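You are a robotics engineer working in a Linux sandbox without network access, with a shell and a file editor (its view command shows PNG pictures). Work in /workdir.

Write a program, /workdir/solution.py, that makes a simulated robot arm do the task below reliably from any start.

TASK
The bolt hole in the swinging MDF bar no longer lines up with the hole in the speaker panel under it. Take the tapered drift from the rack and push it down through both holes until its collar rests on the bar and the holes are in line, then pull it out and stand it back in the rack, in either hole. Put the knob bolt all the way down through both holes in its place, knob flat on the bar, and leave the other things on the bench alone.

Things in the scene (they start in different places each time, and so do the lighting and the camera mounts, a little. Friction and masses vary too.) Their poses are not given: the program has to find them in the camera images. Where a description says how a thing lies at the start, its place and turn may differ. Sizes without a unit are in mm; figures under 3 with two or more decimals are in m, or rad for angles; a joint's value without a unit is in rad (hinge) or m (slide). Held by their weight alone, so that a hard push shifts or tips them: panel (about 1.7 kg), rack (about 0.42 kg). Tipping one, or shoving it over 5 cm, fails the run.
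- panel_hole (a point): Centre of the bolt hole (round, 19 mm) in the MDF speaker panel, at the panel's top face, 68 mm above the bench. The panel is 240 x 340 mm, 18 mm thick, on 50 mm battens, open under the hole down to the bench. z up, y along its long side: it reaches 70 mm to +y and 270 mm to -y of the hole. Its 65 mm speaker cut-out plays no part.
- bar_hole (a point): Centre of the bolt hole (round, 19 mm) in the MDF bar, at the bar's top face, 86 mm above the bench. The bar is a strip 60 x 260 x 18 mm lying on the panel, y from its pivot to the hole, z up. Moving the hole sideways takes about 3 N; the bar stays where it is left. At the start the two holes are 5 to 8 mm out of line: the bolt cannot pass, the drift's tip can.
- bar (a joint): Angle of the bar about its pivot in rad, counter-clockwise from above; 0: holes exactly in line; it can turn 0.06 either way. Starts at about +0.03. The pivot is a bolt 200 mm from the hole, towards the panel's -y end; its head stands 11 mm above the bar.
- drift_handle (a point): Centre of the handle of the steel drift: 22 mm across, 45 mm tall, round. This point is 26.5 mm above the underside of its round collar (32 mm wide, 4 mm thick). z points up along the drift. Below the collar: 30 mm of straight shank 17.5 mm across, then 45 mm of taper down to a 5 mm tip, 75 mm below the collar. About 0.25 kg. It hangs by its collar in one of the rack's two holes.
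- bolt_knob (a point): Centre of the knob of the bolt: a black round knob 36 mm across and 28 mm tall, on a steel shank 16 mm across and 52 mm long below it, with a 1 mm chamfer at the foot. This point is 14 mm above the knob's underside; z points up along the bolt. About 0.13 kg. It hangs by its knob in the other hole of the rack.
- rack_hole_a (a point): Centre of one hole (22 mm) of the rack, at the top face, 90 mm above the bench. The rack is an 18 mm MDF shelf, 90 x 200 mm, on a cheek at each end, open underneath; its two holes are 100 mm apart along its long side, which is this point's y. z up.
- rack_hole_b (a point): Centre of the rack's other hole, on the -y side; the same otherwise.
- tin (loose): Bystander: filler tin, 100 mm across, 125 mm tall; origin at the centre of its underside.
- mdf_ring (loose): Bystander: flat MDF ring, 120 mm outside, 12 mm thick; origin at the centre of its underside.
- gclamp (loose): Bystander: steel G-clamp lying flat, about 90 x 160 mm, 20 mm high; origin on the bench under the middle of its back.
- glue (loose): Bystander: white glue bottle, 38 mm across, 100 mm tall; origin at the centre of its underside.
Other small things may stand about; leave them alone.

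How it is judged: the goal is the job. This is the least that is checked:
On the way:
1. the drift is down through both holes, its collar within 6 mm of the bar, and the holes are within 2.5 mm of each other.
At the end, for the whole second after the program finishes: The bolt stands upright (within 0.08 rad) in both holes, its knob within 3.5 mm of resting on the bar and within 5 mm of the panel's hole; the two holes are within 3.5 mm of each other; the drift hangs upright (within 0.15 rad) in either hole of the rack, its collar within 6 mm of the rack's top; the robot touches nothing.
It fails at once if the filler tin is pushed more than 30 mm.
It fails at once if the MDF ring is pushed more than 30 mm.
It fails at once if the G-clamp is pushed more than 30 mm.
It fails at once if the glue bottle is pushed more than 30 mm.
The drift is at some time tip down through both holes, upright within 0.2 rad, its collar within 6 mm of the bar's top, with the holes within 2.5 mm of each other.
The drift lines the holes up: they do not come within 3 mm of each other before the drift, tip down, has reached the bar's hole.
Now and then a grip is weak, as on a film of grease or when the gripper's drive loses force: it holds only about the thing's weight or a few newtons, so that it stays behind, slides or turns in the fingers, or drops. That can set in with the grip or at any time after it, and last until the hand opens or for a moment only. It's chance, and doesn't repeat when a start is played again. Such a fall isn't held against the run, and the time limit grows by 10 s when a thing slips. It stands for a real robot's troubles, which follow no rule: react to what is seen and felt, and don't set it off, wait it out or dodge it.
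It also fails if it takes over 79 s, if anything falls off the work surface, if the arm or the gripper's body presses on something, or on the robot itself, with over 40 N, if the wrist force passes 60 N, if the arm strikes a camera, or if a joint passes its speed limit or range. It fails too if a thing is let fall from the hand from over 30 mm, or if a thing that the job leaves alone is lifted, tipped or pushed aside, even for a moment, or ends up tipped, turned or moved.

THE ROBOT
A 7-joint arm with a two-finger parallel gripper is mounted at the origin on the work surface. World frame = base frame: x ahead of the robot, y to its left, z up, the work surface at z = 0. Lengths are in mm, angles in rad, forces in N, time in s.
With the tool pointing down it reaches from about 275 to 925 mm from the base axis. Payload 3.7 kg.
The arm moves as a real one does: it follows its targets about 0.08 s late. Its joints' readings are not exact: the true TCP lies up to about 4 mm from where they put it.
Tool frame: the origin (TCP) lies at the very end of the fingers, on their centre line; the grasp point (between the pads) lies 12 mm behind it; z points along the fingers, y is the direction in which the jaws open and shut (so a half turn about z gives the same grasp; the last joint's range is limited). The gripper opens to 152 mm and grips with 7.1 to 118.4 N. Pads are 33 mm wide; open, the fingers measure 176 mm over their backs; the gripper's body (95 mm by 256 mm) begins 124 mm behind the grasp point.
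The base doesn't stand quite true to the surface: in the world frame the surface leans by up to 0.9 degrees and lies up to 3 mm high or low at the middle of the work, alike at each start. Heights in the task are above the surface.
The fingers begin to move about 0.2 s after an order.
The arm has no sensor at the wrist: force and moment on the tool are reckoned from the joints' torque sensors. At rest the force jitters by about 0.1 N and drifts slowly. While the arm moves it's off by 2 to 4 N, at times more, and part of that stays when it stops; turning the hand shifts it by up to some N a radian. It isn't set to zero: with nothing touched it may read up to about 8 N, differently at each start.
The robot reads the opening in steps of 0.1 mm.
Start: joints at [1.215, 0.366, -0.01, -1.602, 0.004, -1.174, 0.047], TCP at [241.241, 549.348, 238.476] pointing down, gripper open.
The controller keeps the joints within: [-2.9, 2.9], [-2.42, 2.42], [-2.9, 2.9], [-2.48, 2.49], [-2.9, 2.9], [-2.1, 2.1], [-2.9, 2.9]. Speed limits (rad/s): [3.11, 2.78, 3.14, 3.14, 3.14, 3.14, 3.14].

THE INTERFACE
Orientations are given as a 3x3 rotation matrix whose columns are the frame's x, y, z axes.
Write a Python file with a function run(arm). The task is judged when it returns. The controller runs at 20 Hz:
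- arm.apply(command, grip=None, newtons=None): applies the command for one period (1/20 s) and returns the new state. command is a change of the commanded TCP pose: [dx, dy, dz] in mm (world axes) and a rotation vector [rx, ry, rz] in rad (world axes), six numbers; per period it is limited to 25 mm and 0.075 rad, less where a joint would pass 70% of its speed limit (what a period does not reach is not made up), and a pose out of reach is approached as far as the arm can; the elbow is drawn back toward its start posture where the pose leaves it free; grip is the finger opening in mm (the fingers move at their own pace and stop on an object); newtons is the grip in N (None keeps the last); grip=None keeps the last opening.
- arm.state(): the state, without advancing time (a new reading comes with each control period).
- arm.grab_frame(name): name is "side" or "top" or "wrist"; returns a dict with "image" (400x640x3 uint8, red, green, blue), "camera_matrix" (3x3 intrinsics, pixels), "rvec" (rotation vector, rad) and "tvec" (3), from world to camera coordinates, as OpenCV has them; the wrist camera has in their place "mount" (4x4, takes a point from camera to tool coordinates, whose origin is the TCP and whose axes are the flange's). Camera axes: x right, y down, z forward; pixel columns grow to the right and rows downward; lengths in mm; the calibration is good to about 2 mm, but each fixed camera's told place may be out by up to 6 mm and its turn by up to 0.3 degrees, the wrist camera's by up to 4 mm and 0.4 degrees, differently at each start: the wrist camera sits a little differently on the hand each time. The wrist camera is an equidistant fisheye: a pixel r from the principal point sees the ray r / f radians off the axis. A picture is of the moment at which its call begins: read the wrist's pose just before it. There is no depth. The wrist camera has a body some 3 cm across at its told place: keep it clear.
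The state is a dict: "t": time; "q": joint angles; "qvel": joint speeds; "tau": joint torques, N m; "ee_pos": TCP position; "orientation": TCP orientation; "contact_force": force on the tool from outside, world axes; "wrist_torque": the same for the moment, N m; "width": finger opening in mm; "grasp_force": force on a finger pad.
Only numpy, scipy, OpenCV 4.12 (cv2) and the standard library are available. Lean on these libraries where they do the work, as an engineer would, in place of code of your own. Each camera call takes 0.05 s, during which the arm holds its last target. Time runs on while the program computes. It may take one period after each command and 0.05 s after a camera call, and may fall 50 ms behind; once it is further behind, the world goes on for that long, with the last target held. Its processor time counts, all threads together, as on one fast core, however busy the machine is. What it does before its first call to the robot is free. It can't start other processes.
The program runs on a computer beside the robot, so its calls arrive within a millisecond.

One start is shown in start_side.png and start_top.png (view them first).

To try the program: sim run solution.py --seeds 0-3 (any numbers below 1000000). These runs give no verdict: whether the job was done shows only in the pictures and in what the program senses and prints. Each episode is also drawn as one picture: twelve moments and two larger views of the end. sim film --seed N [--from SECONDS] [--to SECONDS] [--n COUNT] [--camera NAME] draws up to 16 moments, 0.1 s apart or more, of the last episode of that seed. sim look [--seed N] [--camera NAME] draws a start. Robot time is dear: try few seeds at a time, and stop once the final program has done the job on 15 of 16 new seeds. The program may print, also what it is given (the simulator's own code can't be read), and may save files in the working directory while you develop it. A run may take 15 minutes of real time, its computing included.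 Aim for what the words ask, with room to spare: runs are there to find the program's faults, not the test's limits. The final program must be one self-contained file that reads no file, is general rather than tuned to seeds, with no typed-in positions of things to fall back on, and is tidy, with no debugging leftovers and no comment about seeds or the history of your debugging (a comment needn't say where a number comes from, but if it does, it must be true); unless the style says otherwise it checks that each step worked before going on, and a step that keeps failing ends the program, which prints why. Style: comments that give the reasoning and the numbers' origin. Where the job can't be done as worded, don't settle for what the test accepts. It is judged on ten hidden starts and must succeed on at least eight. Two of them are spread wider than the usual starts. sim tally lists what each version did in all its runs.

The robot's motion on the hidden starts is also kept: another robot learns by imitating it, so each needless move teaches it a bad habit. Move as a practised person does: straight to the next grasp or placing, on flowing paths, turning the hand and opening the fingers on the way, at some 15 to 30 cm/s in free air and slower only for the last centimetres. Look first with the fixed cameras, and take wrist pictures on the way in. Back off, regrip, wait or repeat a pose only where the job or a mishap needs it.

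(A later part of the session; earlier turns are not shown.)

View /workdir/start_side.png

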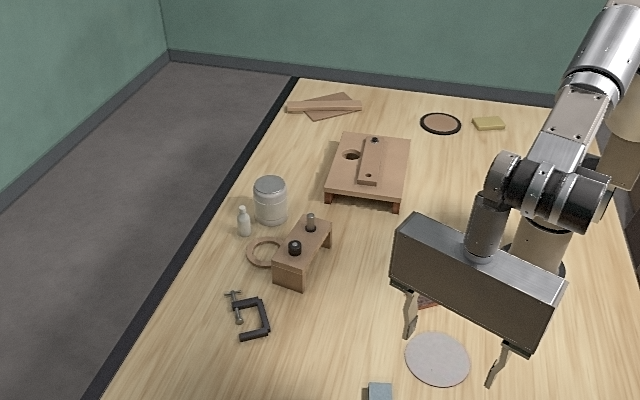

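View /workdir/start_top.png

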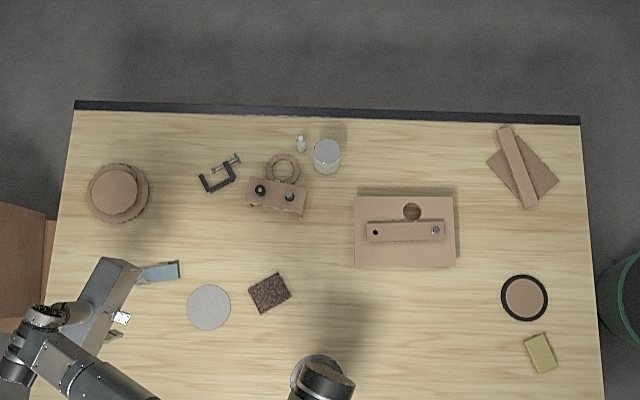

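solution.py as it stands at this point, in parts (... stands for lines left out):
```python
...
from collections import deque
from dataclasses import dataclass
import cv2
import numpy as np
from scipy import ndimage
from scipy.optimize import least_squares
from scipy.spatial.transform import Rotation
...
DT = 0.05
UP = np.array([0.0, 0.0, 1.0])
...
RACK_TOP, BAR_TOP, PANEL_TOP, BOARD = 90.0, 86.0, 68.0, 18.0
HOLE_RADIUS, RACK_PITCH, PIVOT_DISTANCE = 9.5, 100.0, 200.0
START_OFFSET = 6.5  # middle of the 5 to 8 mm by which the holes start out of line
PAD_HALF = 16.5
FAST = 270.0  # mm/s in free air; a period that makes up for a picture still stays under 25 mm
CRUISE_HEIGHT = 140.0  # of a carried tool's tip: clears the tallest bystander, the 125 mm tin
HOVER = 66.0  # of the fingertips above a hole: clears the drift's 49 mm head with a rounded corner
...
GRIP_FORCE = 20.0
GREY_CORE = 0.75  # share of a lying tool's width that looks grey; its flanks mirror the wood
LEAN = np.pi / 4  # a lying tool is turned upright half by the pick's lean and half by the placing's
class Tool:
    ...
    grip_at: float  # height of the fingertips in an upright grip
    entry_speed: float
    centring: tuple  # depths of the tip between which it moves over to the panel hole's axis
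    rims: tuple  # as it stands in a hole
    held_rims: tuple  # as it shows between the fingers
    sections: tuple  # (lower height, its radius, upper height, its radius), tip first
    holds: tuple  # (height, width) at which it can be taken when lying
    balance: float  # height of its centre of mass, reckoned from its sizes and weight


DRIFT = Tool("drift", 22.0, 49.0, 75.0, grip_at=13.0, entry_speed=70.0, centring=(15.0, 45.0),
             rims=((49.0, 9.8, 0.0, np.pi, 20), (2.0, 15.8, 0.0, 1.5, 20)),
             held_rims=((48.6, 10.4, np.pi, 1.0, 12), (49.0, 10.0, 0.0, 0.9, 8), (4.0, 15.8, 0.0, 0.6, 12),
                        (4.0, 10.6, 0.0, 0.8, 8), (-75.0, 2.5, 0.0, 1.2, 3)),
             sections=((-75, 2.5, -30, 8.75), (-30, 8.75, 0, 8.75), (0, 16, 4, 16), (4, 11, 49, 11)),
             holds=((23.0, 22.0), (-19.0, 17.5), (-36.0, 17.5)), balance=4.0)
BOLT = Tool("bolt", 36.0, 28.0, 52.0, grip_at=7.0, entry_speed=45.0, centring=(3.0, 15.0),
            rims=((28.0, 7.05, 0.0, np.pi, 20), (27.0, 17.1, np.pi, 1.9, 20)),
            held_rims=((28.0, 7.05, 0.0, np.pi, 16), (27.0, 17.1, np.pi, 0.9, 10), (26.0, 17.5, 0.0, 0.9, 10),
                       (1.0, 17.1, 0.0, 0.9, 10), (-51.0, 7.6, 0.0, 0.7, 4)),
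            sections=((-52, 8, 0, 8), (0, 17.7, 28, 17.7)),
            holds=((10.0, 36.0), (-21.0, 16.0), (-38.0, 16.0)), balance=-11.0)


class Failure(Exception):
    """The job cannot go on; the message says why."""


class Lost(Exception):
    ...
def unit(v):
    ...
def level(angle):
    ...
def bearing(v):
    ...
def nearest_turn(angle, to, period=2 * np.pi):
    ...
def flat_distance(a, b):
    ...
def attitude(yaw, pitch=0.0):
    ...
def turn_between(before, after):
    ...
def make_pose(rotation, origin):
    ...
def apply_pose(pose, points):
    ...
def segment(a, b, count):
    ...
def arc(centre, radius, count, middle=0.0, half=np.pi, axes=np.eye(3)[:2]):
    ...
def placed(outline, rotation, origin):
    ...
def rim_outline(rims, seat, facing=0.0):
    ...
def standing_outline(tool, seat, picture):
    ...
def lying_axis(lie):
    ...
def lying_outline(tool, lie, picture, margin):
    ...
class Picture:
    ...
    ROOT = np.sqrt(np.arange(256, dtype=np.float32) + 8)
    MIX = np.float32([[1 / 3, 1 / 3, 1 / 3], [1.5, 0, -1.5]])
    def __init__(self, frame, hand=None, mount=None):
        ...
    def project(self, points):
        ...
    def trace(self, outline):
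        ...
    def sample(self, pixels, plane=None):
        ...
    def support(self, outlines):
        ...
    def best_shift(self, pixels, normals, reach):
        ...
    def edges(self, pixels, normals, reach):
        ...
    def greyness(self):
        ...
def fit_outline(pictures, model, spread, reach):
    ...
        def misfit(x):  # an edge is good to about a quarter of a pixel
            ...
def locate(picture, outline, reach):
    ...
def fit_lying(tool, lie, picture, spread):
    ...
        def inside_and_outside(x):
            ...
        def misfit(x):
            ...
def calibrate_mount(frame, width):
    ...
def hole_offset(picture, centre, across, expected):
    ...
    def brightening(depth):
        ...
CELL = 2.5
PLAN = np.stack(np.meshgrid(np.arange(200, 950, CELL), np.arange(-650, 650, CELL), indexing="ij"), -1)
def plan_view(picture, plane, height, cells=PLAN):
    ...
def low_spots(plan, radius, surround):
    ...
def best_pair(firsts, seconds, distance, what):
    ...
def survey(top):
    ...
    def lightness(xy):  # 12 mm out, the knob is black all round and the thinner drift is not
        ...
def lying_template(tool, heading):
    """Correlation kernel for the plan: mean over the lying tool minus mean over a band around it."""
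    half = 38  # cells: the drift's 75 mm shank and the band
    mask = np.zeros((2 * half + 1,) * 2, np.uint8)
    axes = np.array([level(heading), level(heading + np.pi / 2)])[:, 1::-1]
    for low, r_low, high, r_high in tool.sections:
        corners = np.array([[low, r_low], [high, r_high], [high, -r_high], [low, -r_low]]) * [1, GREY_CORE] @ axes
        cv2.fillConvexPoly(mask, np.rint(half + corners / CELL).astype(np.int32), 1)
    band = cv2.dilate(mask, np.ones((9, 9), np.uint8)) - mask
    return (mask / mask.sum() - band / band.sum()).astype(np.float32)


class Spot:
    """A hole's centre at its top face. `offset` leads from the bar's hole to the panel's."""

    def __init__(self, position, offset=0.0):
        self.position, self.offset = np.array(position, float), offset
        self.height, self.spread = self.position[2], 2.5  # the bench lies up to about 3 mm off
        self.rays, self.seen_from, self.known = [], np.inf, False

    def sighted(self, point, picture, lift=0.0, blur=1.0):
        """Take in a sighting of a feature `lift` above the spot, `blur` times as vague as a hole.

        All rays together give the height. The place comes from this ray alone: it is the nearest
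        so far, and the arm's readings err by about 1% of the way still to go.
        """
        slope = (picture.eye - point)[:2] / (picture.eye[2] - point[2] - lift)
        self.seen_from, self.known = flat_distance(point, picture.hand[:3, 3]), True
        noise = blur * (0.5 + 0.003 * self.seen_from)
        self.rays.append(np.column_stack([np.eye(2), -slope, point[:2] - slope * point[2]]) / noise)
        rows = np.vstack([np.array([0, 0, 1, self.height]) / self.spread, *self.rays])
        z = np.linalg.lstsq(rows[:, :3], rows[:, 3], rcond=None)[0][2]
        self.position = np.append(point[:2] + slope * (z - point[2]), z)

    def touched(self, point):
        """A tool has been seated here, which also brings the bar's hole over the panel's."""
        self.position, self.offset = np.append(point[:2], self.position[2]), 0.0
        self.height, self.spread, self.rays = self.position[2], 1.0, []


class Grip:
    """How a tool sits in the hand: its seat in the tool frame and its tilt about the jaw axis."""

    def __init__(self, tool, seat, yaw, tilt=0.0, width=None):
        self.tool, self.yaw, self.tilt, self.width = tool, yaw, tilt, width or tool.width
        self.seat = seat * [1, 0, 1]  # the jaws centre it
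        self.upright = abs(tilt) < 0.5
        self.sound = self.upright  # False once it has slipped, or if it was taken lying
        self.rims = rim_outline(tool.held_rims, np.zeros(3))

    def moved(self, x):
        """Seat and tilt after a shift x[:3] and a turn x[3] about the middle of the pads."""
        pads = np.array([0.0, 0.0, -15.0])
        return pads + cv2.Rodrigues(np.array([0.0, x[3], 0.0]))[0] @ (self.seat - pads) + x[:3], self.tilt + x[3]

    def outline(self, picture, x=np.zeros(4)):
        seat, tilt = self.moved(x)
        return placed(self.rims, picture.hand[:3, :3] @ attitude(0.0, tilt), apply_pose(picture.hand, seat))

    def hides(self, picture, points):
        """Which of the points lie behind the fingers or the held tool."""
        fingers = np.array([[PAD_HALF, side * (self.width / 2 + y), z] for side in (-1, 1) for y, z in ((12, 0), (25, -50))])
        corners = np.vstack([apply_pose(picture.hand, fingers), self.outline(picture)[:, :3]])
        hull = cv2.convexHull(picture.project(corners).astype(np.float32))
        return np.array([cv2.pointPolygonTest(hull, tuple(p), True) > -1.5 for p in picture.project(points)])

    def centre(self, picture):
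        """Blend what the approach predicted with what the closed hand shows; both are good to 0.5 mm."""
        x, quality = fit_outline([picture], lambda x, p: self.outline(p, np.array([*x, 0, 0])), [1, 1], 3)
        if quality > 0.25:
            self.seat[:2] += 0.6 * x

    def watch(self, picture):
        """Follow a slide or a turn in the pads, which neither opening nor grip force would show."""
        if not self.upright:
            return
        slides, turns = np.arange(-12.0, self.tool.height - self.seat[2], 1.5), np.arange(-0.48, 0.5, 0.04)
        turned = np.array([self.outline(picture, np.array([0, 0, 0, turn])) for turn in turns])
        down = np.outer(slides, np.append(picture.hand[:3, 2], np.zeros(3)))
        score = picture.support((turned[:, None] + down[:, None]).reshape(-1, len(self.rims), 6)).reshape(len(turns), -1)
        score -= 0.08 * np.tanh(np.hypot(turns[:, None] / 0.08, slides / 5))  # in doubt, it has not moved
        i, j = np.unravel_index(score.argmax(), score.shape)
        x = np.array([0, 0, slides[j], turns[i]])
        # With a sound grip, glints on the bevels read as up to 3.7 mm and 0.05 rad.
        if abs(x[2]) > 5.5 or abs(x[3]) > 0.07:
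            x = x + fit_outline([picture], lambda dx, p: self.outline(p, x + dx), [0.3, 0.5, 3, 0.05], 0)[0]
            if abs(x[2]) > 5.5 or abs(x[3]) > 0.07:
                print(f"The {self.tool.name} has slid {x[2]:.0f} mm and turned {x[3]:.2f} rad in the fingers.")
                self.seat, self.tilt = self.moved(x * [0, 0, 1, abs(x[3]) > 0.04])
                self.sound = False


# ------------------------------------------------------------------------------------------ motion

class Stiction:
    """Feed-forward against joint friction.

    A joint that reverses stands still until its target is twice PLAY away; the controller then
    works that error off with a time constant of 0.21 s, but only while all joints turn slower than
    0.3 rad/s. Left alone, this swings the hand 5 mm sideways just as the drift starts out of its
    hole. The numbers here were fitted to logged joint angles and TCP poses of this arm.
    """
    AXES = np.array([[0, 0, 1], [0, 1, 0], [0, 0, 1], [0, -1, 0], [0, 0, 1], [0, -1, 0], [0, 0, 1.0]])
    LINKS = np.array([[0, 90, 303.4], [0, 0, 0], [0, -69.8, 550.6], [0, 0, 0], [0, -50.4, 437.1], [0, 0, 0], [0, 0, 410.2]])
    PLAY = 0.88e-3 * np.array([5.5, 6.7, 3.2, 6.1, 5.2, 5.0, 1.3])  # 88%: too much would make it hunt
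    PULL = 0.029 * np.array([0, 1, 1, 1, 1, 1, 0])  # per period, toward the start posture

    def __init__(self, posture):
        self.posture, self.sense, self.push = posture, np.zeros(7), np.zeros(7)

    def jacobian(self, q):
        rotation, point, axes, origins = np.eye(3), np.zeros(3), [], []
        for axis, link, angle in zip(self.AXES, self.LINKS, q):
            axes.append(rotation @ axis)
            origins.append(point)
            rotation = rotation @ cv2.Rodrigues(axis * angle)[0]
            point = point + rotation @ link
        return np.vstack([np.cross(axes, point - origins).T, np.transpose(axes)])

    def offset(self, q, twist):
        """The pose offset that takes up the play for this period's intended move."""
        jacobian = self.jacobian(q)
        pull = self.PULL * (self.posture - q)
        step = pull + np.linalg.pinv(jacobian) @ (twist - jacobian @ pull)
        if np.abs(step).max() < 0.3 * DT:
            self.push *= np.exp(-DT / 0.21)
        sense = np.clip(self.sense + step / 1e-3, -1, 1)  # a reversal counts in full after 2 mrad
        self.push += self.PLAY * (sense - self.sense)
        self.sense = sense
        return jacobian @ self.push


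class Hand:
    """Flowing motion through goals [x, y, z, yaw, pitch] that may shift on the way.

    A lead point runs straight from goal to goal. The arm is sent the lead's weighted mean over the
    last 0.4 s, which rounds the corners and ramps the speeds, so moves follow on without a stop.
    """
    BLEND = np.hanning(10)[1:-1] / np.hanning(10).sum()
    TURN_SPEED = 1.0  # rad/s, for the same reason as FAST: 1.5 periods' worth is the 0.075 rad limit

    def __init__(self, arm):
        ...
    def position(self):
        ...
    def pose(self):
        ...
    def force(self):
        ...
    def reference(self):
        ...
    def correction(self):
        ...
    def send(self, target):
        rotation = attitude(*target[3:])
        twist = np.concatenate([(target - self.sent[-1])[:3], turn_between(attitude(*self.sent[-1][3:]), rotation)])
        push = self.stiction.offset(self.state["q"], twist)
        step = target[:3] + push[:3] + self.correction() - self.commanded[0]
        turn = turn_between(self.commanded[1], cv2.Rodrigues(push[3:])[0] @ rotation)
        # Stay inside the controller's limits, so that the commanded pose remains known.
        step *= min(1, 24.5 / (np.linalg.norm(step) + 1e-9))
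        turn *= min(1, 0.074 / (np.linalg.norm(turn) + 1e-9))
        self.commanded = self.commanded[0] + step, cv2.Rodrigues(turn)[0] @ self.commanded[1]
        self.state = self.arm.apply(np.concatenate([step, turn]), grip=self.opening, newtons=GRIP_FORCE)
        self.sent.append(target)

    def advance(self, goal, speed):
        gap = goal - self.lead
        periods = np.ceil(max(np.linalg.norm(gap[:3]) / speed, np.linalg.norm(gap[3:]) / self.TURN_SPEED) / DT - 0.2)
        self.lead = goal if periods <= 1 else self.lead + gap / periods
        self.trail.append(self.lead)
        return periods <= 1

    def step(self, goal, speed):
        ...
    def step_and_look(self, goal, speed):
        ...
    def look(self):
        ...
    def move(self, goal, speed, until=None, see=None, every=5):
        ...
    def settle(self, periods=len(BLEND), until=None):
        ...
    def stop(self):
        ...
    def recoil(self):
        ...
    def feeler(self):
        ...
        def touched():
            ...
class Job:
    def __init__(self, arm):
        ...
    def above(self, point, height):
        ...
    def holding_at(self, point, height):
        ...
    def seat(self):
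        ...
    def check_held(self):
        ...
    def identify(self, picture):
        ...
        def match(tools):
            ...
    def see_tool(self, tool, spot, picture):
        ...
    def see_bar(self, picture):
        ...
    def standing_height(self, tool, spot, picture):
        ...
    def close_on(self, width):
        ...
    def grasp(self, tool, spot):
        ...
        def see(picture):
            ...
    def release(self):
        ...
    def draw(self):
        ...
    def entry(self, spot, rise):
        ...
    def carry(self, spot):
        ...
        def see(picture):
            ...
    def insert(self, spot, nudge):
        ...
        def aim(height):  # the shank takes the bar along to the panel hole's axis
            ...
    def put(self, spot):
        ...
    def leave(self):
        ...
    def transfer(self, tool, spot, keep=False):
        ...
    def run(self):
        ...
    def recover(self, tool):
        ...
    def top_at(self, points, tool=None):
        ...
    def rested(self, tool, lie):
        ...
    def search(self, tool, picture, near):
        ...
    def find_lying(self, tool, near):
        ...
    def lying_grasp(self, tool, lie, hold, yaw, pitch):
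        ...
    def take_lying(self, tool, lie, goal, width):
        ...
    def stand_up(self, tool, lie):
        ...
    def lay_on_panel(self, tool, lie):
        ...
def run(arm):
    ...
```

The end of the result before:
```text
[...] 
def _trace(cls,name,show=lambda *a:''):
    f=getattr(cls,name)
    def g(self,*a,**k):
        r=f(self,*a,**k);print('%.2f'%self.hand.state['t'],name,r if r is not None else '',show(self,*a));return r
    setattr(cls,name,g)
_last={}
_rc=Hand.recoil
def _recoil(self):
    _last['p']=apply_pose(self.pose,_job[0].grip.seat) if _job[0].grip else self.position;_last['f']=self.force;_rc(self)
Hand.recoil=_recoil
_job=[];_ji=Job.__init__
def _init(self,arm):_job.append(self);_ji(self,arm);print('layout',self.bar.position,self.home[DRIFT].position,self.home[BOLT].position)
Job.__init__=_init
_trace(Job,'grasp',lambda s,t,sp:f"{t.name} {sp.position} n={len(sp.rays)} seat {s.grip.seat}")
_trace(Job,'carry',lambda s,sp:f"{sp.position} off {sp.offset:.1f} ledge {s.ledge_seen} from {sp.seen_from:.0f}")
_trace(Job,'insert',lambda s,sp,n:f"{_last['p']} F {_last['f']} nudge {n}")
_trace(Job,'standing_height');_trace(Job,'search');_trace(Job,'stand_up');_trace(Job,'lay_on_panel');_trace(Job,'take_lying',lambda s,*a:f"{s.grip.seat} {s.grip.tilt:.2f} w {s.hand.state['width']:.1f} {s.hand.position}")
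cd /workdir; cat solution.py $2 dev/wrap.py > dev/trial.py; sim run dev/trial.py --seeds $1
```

```bash
cd /workdir && sed -n 852,908p solution.py; cat dev/wrap.py dev/tr.py; sim tally | tail -30; ls -t data | head
```

```text
        # Past the two rims that could stop the tip, then briskly, then gently onto the seat. The
        # last goal lies deep enough to push a tool home that slides up in the fingers.
        entry_speed, brisk = (tool.entry_speed, 80) if grip.sound else (30, 45)
        legs = [(tool.shank - tool.centring[0], entry_speed), (tool.shank - BOARD - 5, entry_speed),
                (tool.shank - tool.centring[1], brisk), (8, brisk), (3, 35), (-tool.grip_at - 3, 16)]
        if not any(hand.move(aim(height), speed, resisted) for height, speed in sorted(legs, reverse=True)
                   if aim(height)[2] < hand.lead[2]):
            hand.settle(until=resisted)
        seat = self.seat()
        hand.recoil()
        # Measured heights agree within about 3 mm; a tool stopped by a rim stands 34 mm or more high.
        if abs(seat[2] - spot.position[2]) > 4:
            grip.watch(hand.look())
            seat = self.seat()
        if seat[2] - spot.position[2] > (5 if grip.sound else 10):
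            return False
        self.place[tool] = spot
        spot.touched(seat if grip.sound else spot.position + spot.offset * self.across)
        return True

    def put(self, spot):
        """Seat the held tool in a hole. If a rim stops it, look again, then try a ring of aims."""
        hand, grip = self.hand, self.grip
        # The rings' radii are about the bolt's clearance plus its chamfer in either hole.
        ring = arc(np.zeros(3), 2.2 if spot is self.bar else 4.5, 6)[[0, 3, 1, 4, 2, 5], :3]
        for attempt, nudge in enumerate([np.zeros(3)] * (2 if spot is self.bar else 1) + list(ring)):
            if attempt:
                print(f"The {grip.tool.name} was stopped {self.seat()[2] - spot.position[2]:.0f} mm short; trying again.")
                rise = 30 if spot is self.bar else 8  # enough to see the bar's hole past the tip
                hand.move(np.array([*hand.lead[:2], self.entry(spot, rise)[2], *hand.lead[3:]]), 100, self.check_held)
                hand.settle(3, self.check_held)
                picture = hand.look()
                grip.watch(picture)
                if spot is self.bar:
                    self.see_bar(picture)
                hand.move(self.entry(spot, 6) + [*nudge, 0, 0], 60, self.check_held)
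            if self.insert(spot, nudge):
                return
        raise Failure(f"the {grip.tool.name} does not go down into its hole")

    def leave(self):
        """Let go, rise clear of the head, and see that the tool stays seated."""
        hand, tool = self.hand, self.grip.tool
        spot = self.place[tool]
        self.release()
        hand.move(hand.lead + [0, 0, HOVER - tool.grip_at, 0, 0], 200)
        proud = self.standing_height(tool, spot, hand.look())
        if proud is None or proud > 10:  # from above, heights are told only this roughly
            raise Lost(f"The {tool.name} does not look seated.")

    def transfer(self, tool, spot, keep=False):
        """Get a tool seated in a hole, whatever slips; with `keep` it stays in the hand.

        Returns False if the bolt had to go back to the rack because the holes are out of line.
        """
        lost = False
        for _ in range(7):

# ---- development harness ----
import pickle as _pk, os as _os
np.set_printoptions(precision=2, suppress=True, linewidth=200)
class _Rec:
    def __init__(s, arm): s.a=arm; s.log=[]; s.frames=[]
    def state(s): return s.a.state()
    def apply(s, c, grip=None, newtons=None):
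        if '_fault' in globals(): grip,newtons=_fault(s,grip,newtons)
        st=s.a.apply(c, grip=grip, newtons=newtons); s.log.append((st,np.array(c),grip)); return st
    def grab_frame(s, n):
        st=s.a.state(); f=s.a.grab_frame(n); s.frames.append((n,st,f)); return f
_run=run
def run(arm):
    r=_Rec(arm)
    try: _run(r)
    finally:
        k=[f for n,_,f in r.frames if n=='top'][0]['tvec']
        name='/workdir/data/r_%d_%d.pkl'%(abs(k[0]*10),k[1]*10)
        _pk.dump((r.log,r.frames),open(name,'wb')); print(name)
import sys,pickle,numpy as np
np.set_printoptions(precision=2,suppress=True,linewidth=200,floatmode='fixed')
log,fr=pickle.load(open(sys.argv[1],'rb'));c=fr[0][1]['ee_pos'].copy()
W=list(map(float,sys.argv[2:]))
for s,u,g in log:
    c+=u[:3]
    if any(a<=s['t']<=b for a,b in zip(W[::2],W[1::2])):print('%.2f'%s['t'],c,s['ee_pos'],s['orientation'][:2,2]*1000,s['contact_force'],'%.1f %.0f'%(s['width'],s['grasp_force']))
version 1, dev/cap.py: 12 runs, on seeds 0-11; peak wrist force 0 N, highest fall 0 mm, largest shift of a thing to be left alone 0 mm
version 2, dev/ex1.py: 3 runs, on seeds 0-1,10; peak wrist force 5 N, highest fall 0 mm, largest shift of a thing to be left alone 0 mm
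version 3, dev/trial.py: 2 runs, on seeds 0-1; peak wrist force 48 N, highest fall 0 mm, largest shift of a thing to be left alone 0 mm
version 4, dev/trial.py: 2 runs, on seeds 2-3; peak wrist force 25 N, highest fall 0 mm, largest shift of a thing to be left alone 0 mm
version 5, dev/trial.py: 8 runs, on seeds 4-11; peak wrist force 31 N, highest fall 0 mm, largest shift of a thing to be left alone 0 mm
version 6, dev/trial.py: 4 runs, on seeds 0-2,4; peak wrist force 5 N, highest fall 115 mm, largest shift of a thing to be left alone 0 mm
version 7, dev/trial.py: 4 runs, on seeds 8-11; peak wrist force 34 N, highest fall 0 mm, largest shift of a thing to be left alone 0 mm
version 8, dev/trial.py: 2 runs, on seeds 1-2; peak wrist force 0 N, highest fall 0 mm, largest shift of a thing to be left alone 0 mm
version 9, dev/trial.py: 2 runs, on seeds 1-2; peak wrist force 44 N, highest fall 116 mm, largest shift of a thing to be left alone 0 mm
version 10, dev/trial.py: 2 runs, on seeds 0,4; peak wrist force 23 N, highest fall 112 mm, largest shift of a thing to be left alone 0 mm
The program as it stands hasn't run.
r_329_6214.pkl
r_43_6239.pkl
r_393_6274.pkl
r_301_6193.pkl
r_244_6320.pkl
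r_270_6234.pkl
r_134_6176.pkl
r_263_6036.pkl
drop_329_6214.pkl
drop_393_6274.pkl
```

```bash
cd /workdir && cat dev/show.py dev/full.py; python3 - <<'E'
import pickle,numpy as np
log,fr=pickle.load(open('data/r_329_6214.pkl','rb'))
for n,s,f in fr:
    if s['t']>15:print(n,'%.2f'%s['t'],s['ee_pos'].round(1),s['orientation'][:,2].round(2),s['width'])
E
```

```text
import sys,pickle,cv2,numpy as np
# show.py file t0 t1 [k] : wrist crops
log,fr=pickle.load(open(sys.argv[1],'rb'));t0,t1=map(float,sys.argv[2:4]);k=float(sys.argv[4]) if len(sys.argv)>4 else 3
ims=[]
for n,s,f in fr:
    if n=='wrist' and t0<=s['t']<=t1:
        im=cv2.resize(f['image'][175:295,250:355,::-1],None,fx=k,fy=k,interpolation=cv2.INTER_CUBIC)
        cv2.putText(im,'%.2f z%.0f'%(s['t'],s['ee_pos'][2]),(3,14),0,.5,(0,255,0));ims.append(im)
c=int(1900//ims[0].shape[1])
ims+=[ims[0]*0]*(-len(ims)%c)
cv2.imwrite('pics/a.png',np.vstack([np.hstack(ims[i:i+c]) for i in range(0,len(ims),c)]))
import sys,pickle,cv2,numpy as np
log,fr=pickle.load(open(sys.argv[1],'rb'));ims=[]
for t in map(float,sys.argv[2:]):
    n,s,f=min((x for x in fr if x[0]=='wrist'),key=lambda x:abs(x[1]['t']-t));im=f['image'][:320,:,::-1].copy();cv2.putText(im,'%.2f'%s['t'],(3,14),0,.5,(0,255,0));ims.append(im)
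ims+=[ims[0]*0]*(-len(ims)%3)
cv2.imwrite('pics/a.png',np.vstack([np.hstack(ims[i:i+3]) for i in range(0,len(ims),3)]))
wrist 15.05 [466.6 237.9 178.2] [ 0.  0. -1.] 35.611999999999995
wrist 15.60 [473.2  98.  203. ] [ 0.  0. -1.] 35.611999999999995
wrist 15.90 [476.5  24.4 203.4] [ 0.01  0.   -1.  ] 38.976
wrist 16.60 [477.7 -50.3 200.7] [ 0.  0. -1.] 60.088
wrist 17.25 [432.7 -38.5 239.9] [ 0.  0. -1.] 61.944
wrist 20.27 [496.7 -34.4  50.5] [-0.01  0.   -1.  ] 54.056
wrist 26.37 [ 383.4 -194.4   85.6] [ 0. -0. -1.] 49.647999999999996
wrist 27.52 [ 371.3 -239.7  238.7] [ 0. -0. -1.] 61.944
wrist 29.26 [ 381.9 -200.6  120.5] [ 0.2   0.68 -0.71] 54.056
wrist 34.56 [468.2 245.  155.7] [ 0.27 -0.51 -0.82] 35.496
wrist 34.91 [466.8 246.1 161. ] [ 0.27 -0.5  -0.82] 35.496
wrist 35.61 [463.5 243.4 156.3] [ 0.27 -0.51 -0.82] 35.496
wrist 35.96 [462.9 244.3 161.3] [ 0.27 -0.5  -0.82] 35.496
wrist 36.71 [471.  247.3 155.9] [ 0.27 -0.51 -0.82] 35.496
wrist 37.06 [470.7 249.  161.4] [ 0.27 -0.5  -0.82] 35.496
wrist 37.86 [467.7 241.  155.3] [ 0.27 -0.51 -0.82] 35.496
wrist 38.21 [466.3 240.9 161.1] [ 0.27 -0.5  -0.82] 35.496
wrist 38.96 [467.8 250.3 156.5] [ 0.27 -0.51 -0.82] 35.496
wrist 39.31 [466.3 250.2 161.6] [ 0.27 -0.5  -0.82] 35.496
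wrist 40.11 [471.1 242.7 154.7] [ 0.27 -0.51 -0.82] 35.496
wrist 40.46 [470.1 243.4 160.3] [ 0.27 -0.5  -0.82] 35.496
wrist 41.21 [463.6 247.9 156.4] [ 0.27 -0.5  -0.82] 35.496
```

```bash
cd /workdir && cat > dev/t_lean.py <<'E'
import sys,pickle,cv2,numpy as np
sys.path.insert(0,'.')
from solution import *
log,fr=pickle.load(open(sys.argv[1],'rb'));ims=[]
mount=calibrate_mount(fr[0][2],fr[0][1]['width'])
for t in map(float,sys.argv[2:]):
    n,s,f=min((x for x in fr if x[0]=='wrist'),key=lambda x:abs(x[1]['t']-t))
    k=5
    im=cv2.resize(f['image'][130:290,245:365,::-1],None,fx=k,fy=k,interpolation=cv2.INTER_CUBIC)
    cv2.putText(im,'%.2f z%.0f'%(s['t'],s['ee_pos'][2]),(3,14),0,.5,(0,255,0));ims.append(im)
cv2.imwrite('pics/a.png',np.hstack(ims))
print(mount)
E
python3 dev/t_lean.py data/r_329_6214.pkl 29.26 34.56 34.91
```

View /workdir/pics/a.png

```text
[[-4.46380675e-03 -9.76151294e-01 -2.17045448e-01  7.71553054e+01]
 [ 9.99990000e-01 -4.29813247e-03 -1.23538431e-03  1.35853741e+01]
 [ 2.73031904e-04 -2.17048792e-01  9.76160718e-01 -2.44441489e+02]
 [ 0.00000000e+00  0.00000000e+00  0.00000000e+00  1.00000000e+00]]
```

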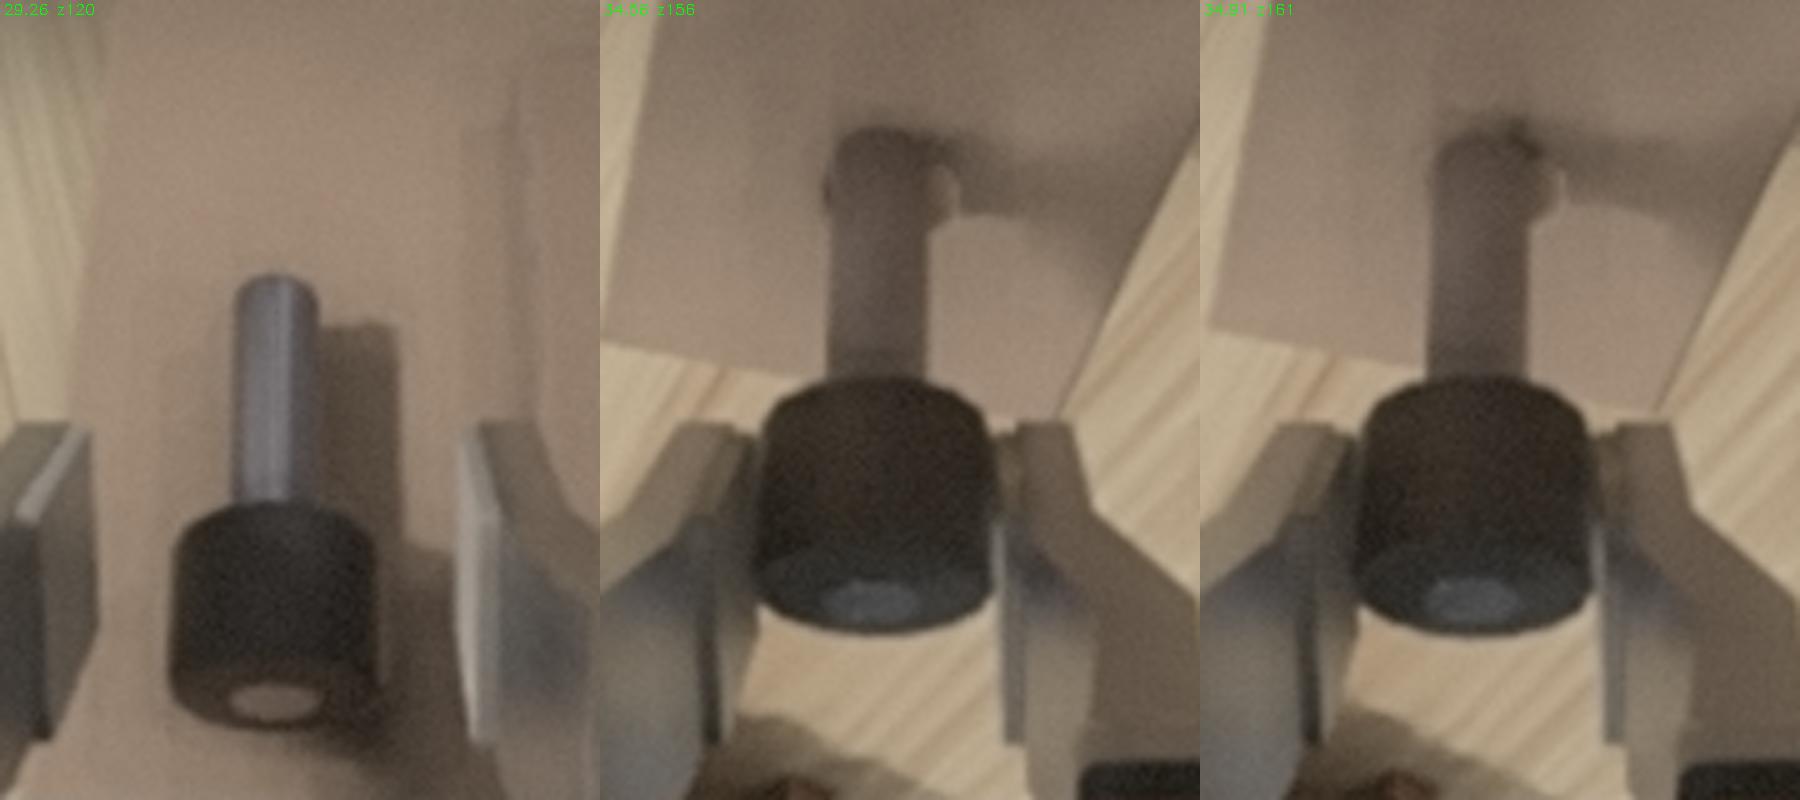

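```bash
cd /workdir && python3 - <<'E'
s=open('solution.py').read()
def rep(a,b):
    global s
    assert s.count(a)==1,a
    s=s.replace(a,b)
rep("balance=-11.0","balance=3.0")
rep("# height of its centre of mass, reckoned from its sizes and weight","# height of the centre of its volume, which decides how it lies")
# joint speed cap
rep("""        step *= min(1, 24.5 / (np.linalg.norm(step) + 1e-9))
        turn *= min(1, 0.074 / (np.linalg.norm(turn) + 1e-9))
""","""        share = min(1, 24.5 / (np.linalg.norm(step) + 1e-9), 0.074 / (np.linalg.norm(turn) + 1e-9))
        step, turn = share * step, share * turn
""") if 0 else None
rep("""        periods = np.ceil(max(np.linalg.norm(gap[:3]) / speed, np.linalg.norm(gap[3:]) / self.TURN_SPEED) / DT - 0.2)
""","""        twist = np.concatenate([gap[:3], gap[3] * UP + gap[4] * level(self.lead[3] + np.pi / 2)])
        joints = np.linalg.pinv(self.stiction.jacobian(self.state["q"])) @ twist
        periods = np.ceil(max(np.linalg.norm(gap[:3]) / speed, np.linalg.norm(gap[3:]) / self.TURN_SPEED,
                              np.abs(joints).max() / self.JOINT_SPEED) / DT - 0.2)
""")
rep("""1.5 periods' worth is the 0.075 rad limit
""","""1.5 periods' worth is the 0.075 rad limit
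    JOINT_SPEED = 1.3  # rad/s, likewise: the controller drops what passes 70% of 2.78 rad/s
""")
rep("""        ring = arc(np.zeros(3), 2.2 if spot is self.bar else 4.5, 6)[[0, 3, 1, 4, 2, 5], :3]
""","""        ring = arc(np.zeros(3), 2.2 if spot is self.bar else 4.5, 6, grip.yaw + np.pi / 6)[[2, 5, 0, 3, 1, 4], :3]
        if not grip.upright:  # the jaws centre a tool sideways, but not in the plane of their lean
            ring = np.vstack([ring[:2], 2 * ring[:2], ring[2:]])
""")
open('solution.py','w').write(s)
E
python3 -c "
from solution import *
print(arc(np.zeros(3),1,6,np.pi/6)[[2,5,0,3,1,4],:2].round(2))"
python3 - <<'E'
import pickle,numpy as np
for f in ['r_329_6214','r_43_6239','r_393_6274','r_301_6193','r_244_6320','r_134_6176']:
    log,fr=pickle.load(open(f'/workdir/data/{f}.pkl','rb'))
    v=np.array([s['qvel'] for s,_,_ in log]);t=np.array([s['t'] for s,_,_ in log])
    print(f,np.abs(v[t<15]).max(0).round(2),np.abs(v).max(0).round(2))
E
```

```text
[[ 1.    0.  ]
 [-1.    0.  ]
 [-0.5  -0.87]
 [ 0.5   0.87]
 [ 0.5  -0.87]
 [-0.5   0.87]]
r_329_6214 [0.61 0.27 0.27 0.26 0.15 0.43 0.75] [0.96 0.64 0.5  0.38 1.   0.6  1.44]
r_43_6239 [0.56 0.35 0.29 0.38 0.15 0.41 0.96] [0.98 0.66 0.35 0.63 1.16 0.73 2.21]
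r_393_6274 [0.46 0.34 0.26 0.43 0.12 0.43 0.54] [0.92 0.62 0.27 0.61 0.98 0.58 1.17]
r_301_6193 [0.44 0.44 0.22 0.49 0.18 0.58 1.09] [1.05 0.7  0.29 0.69 0.98 0.82 1.92]
r_244_6320 [0.46 0.34 0.25 0.49 0.11 0.46 0.6 ] [0.46 0.46 0.25 0.49 0.11 0.48 0.66]
r_134_6176 [0.62 0.3  0.28 0.39 0.15 0.53 0.77] [0.62 0.3  0.28 0.39 0.15 0.53 0.78]
```

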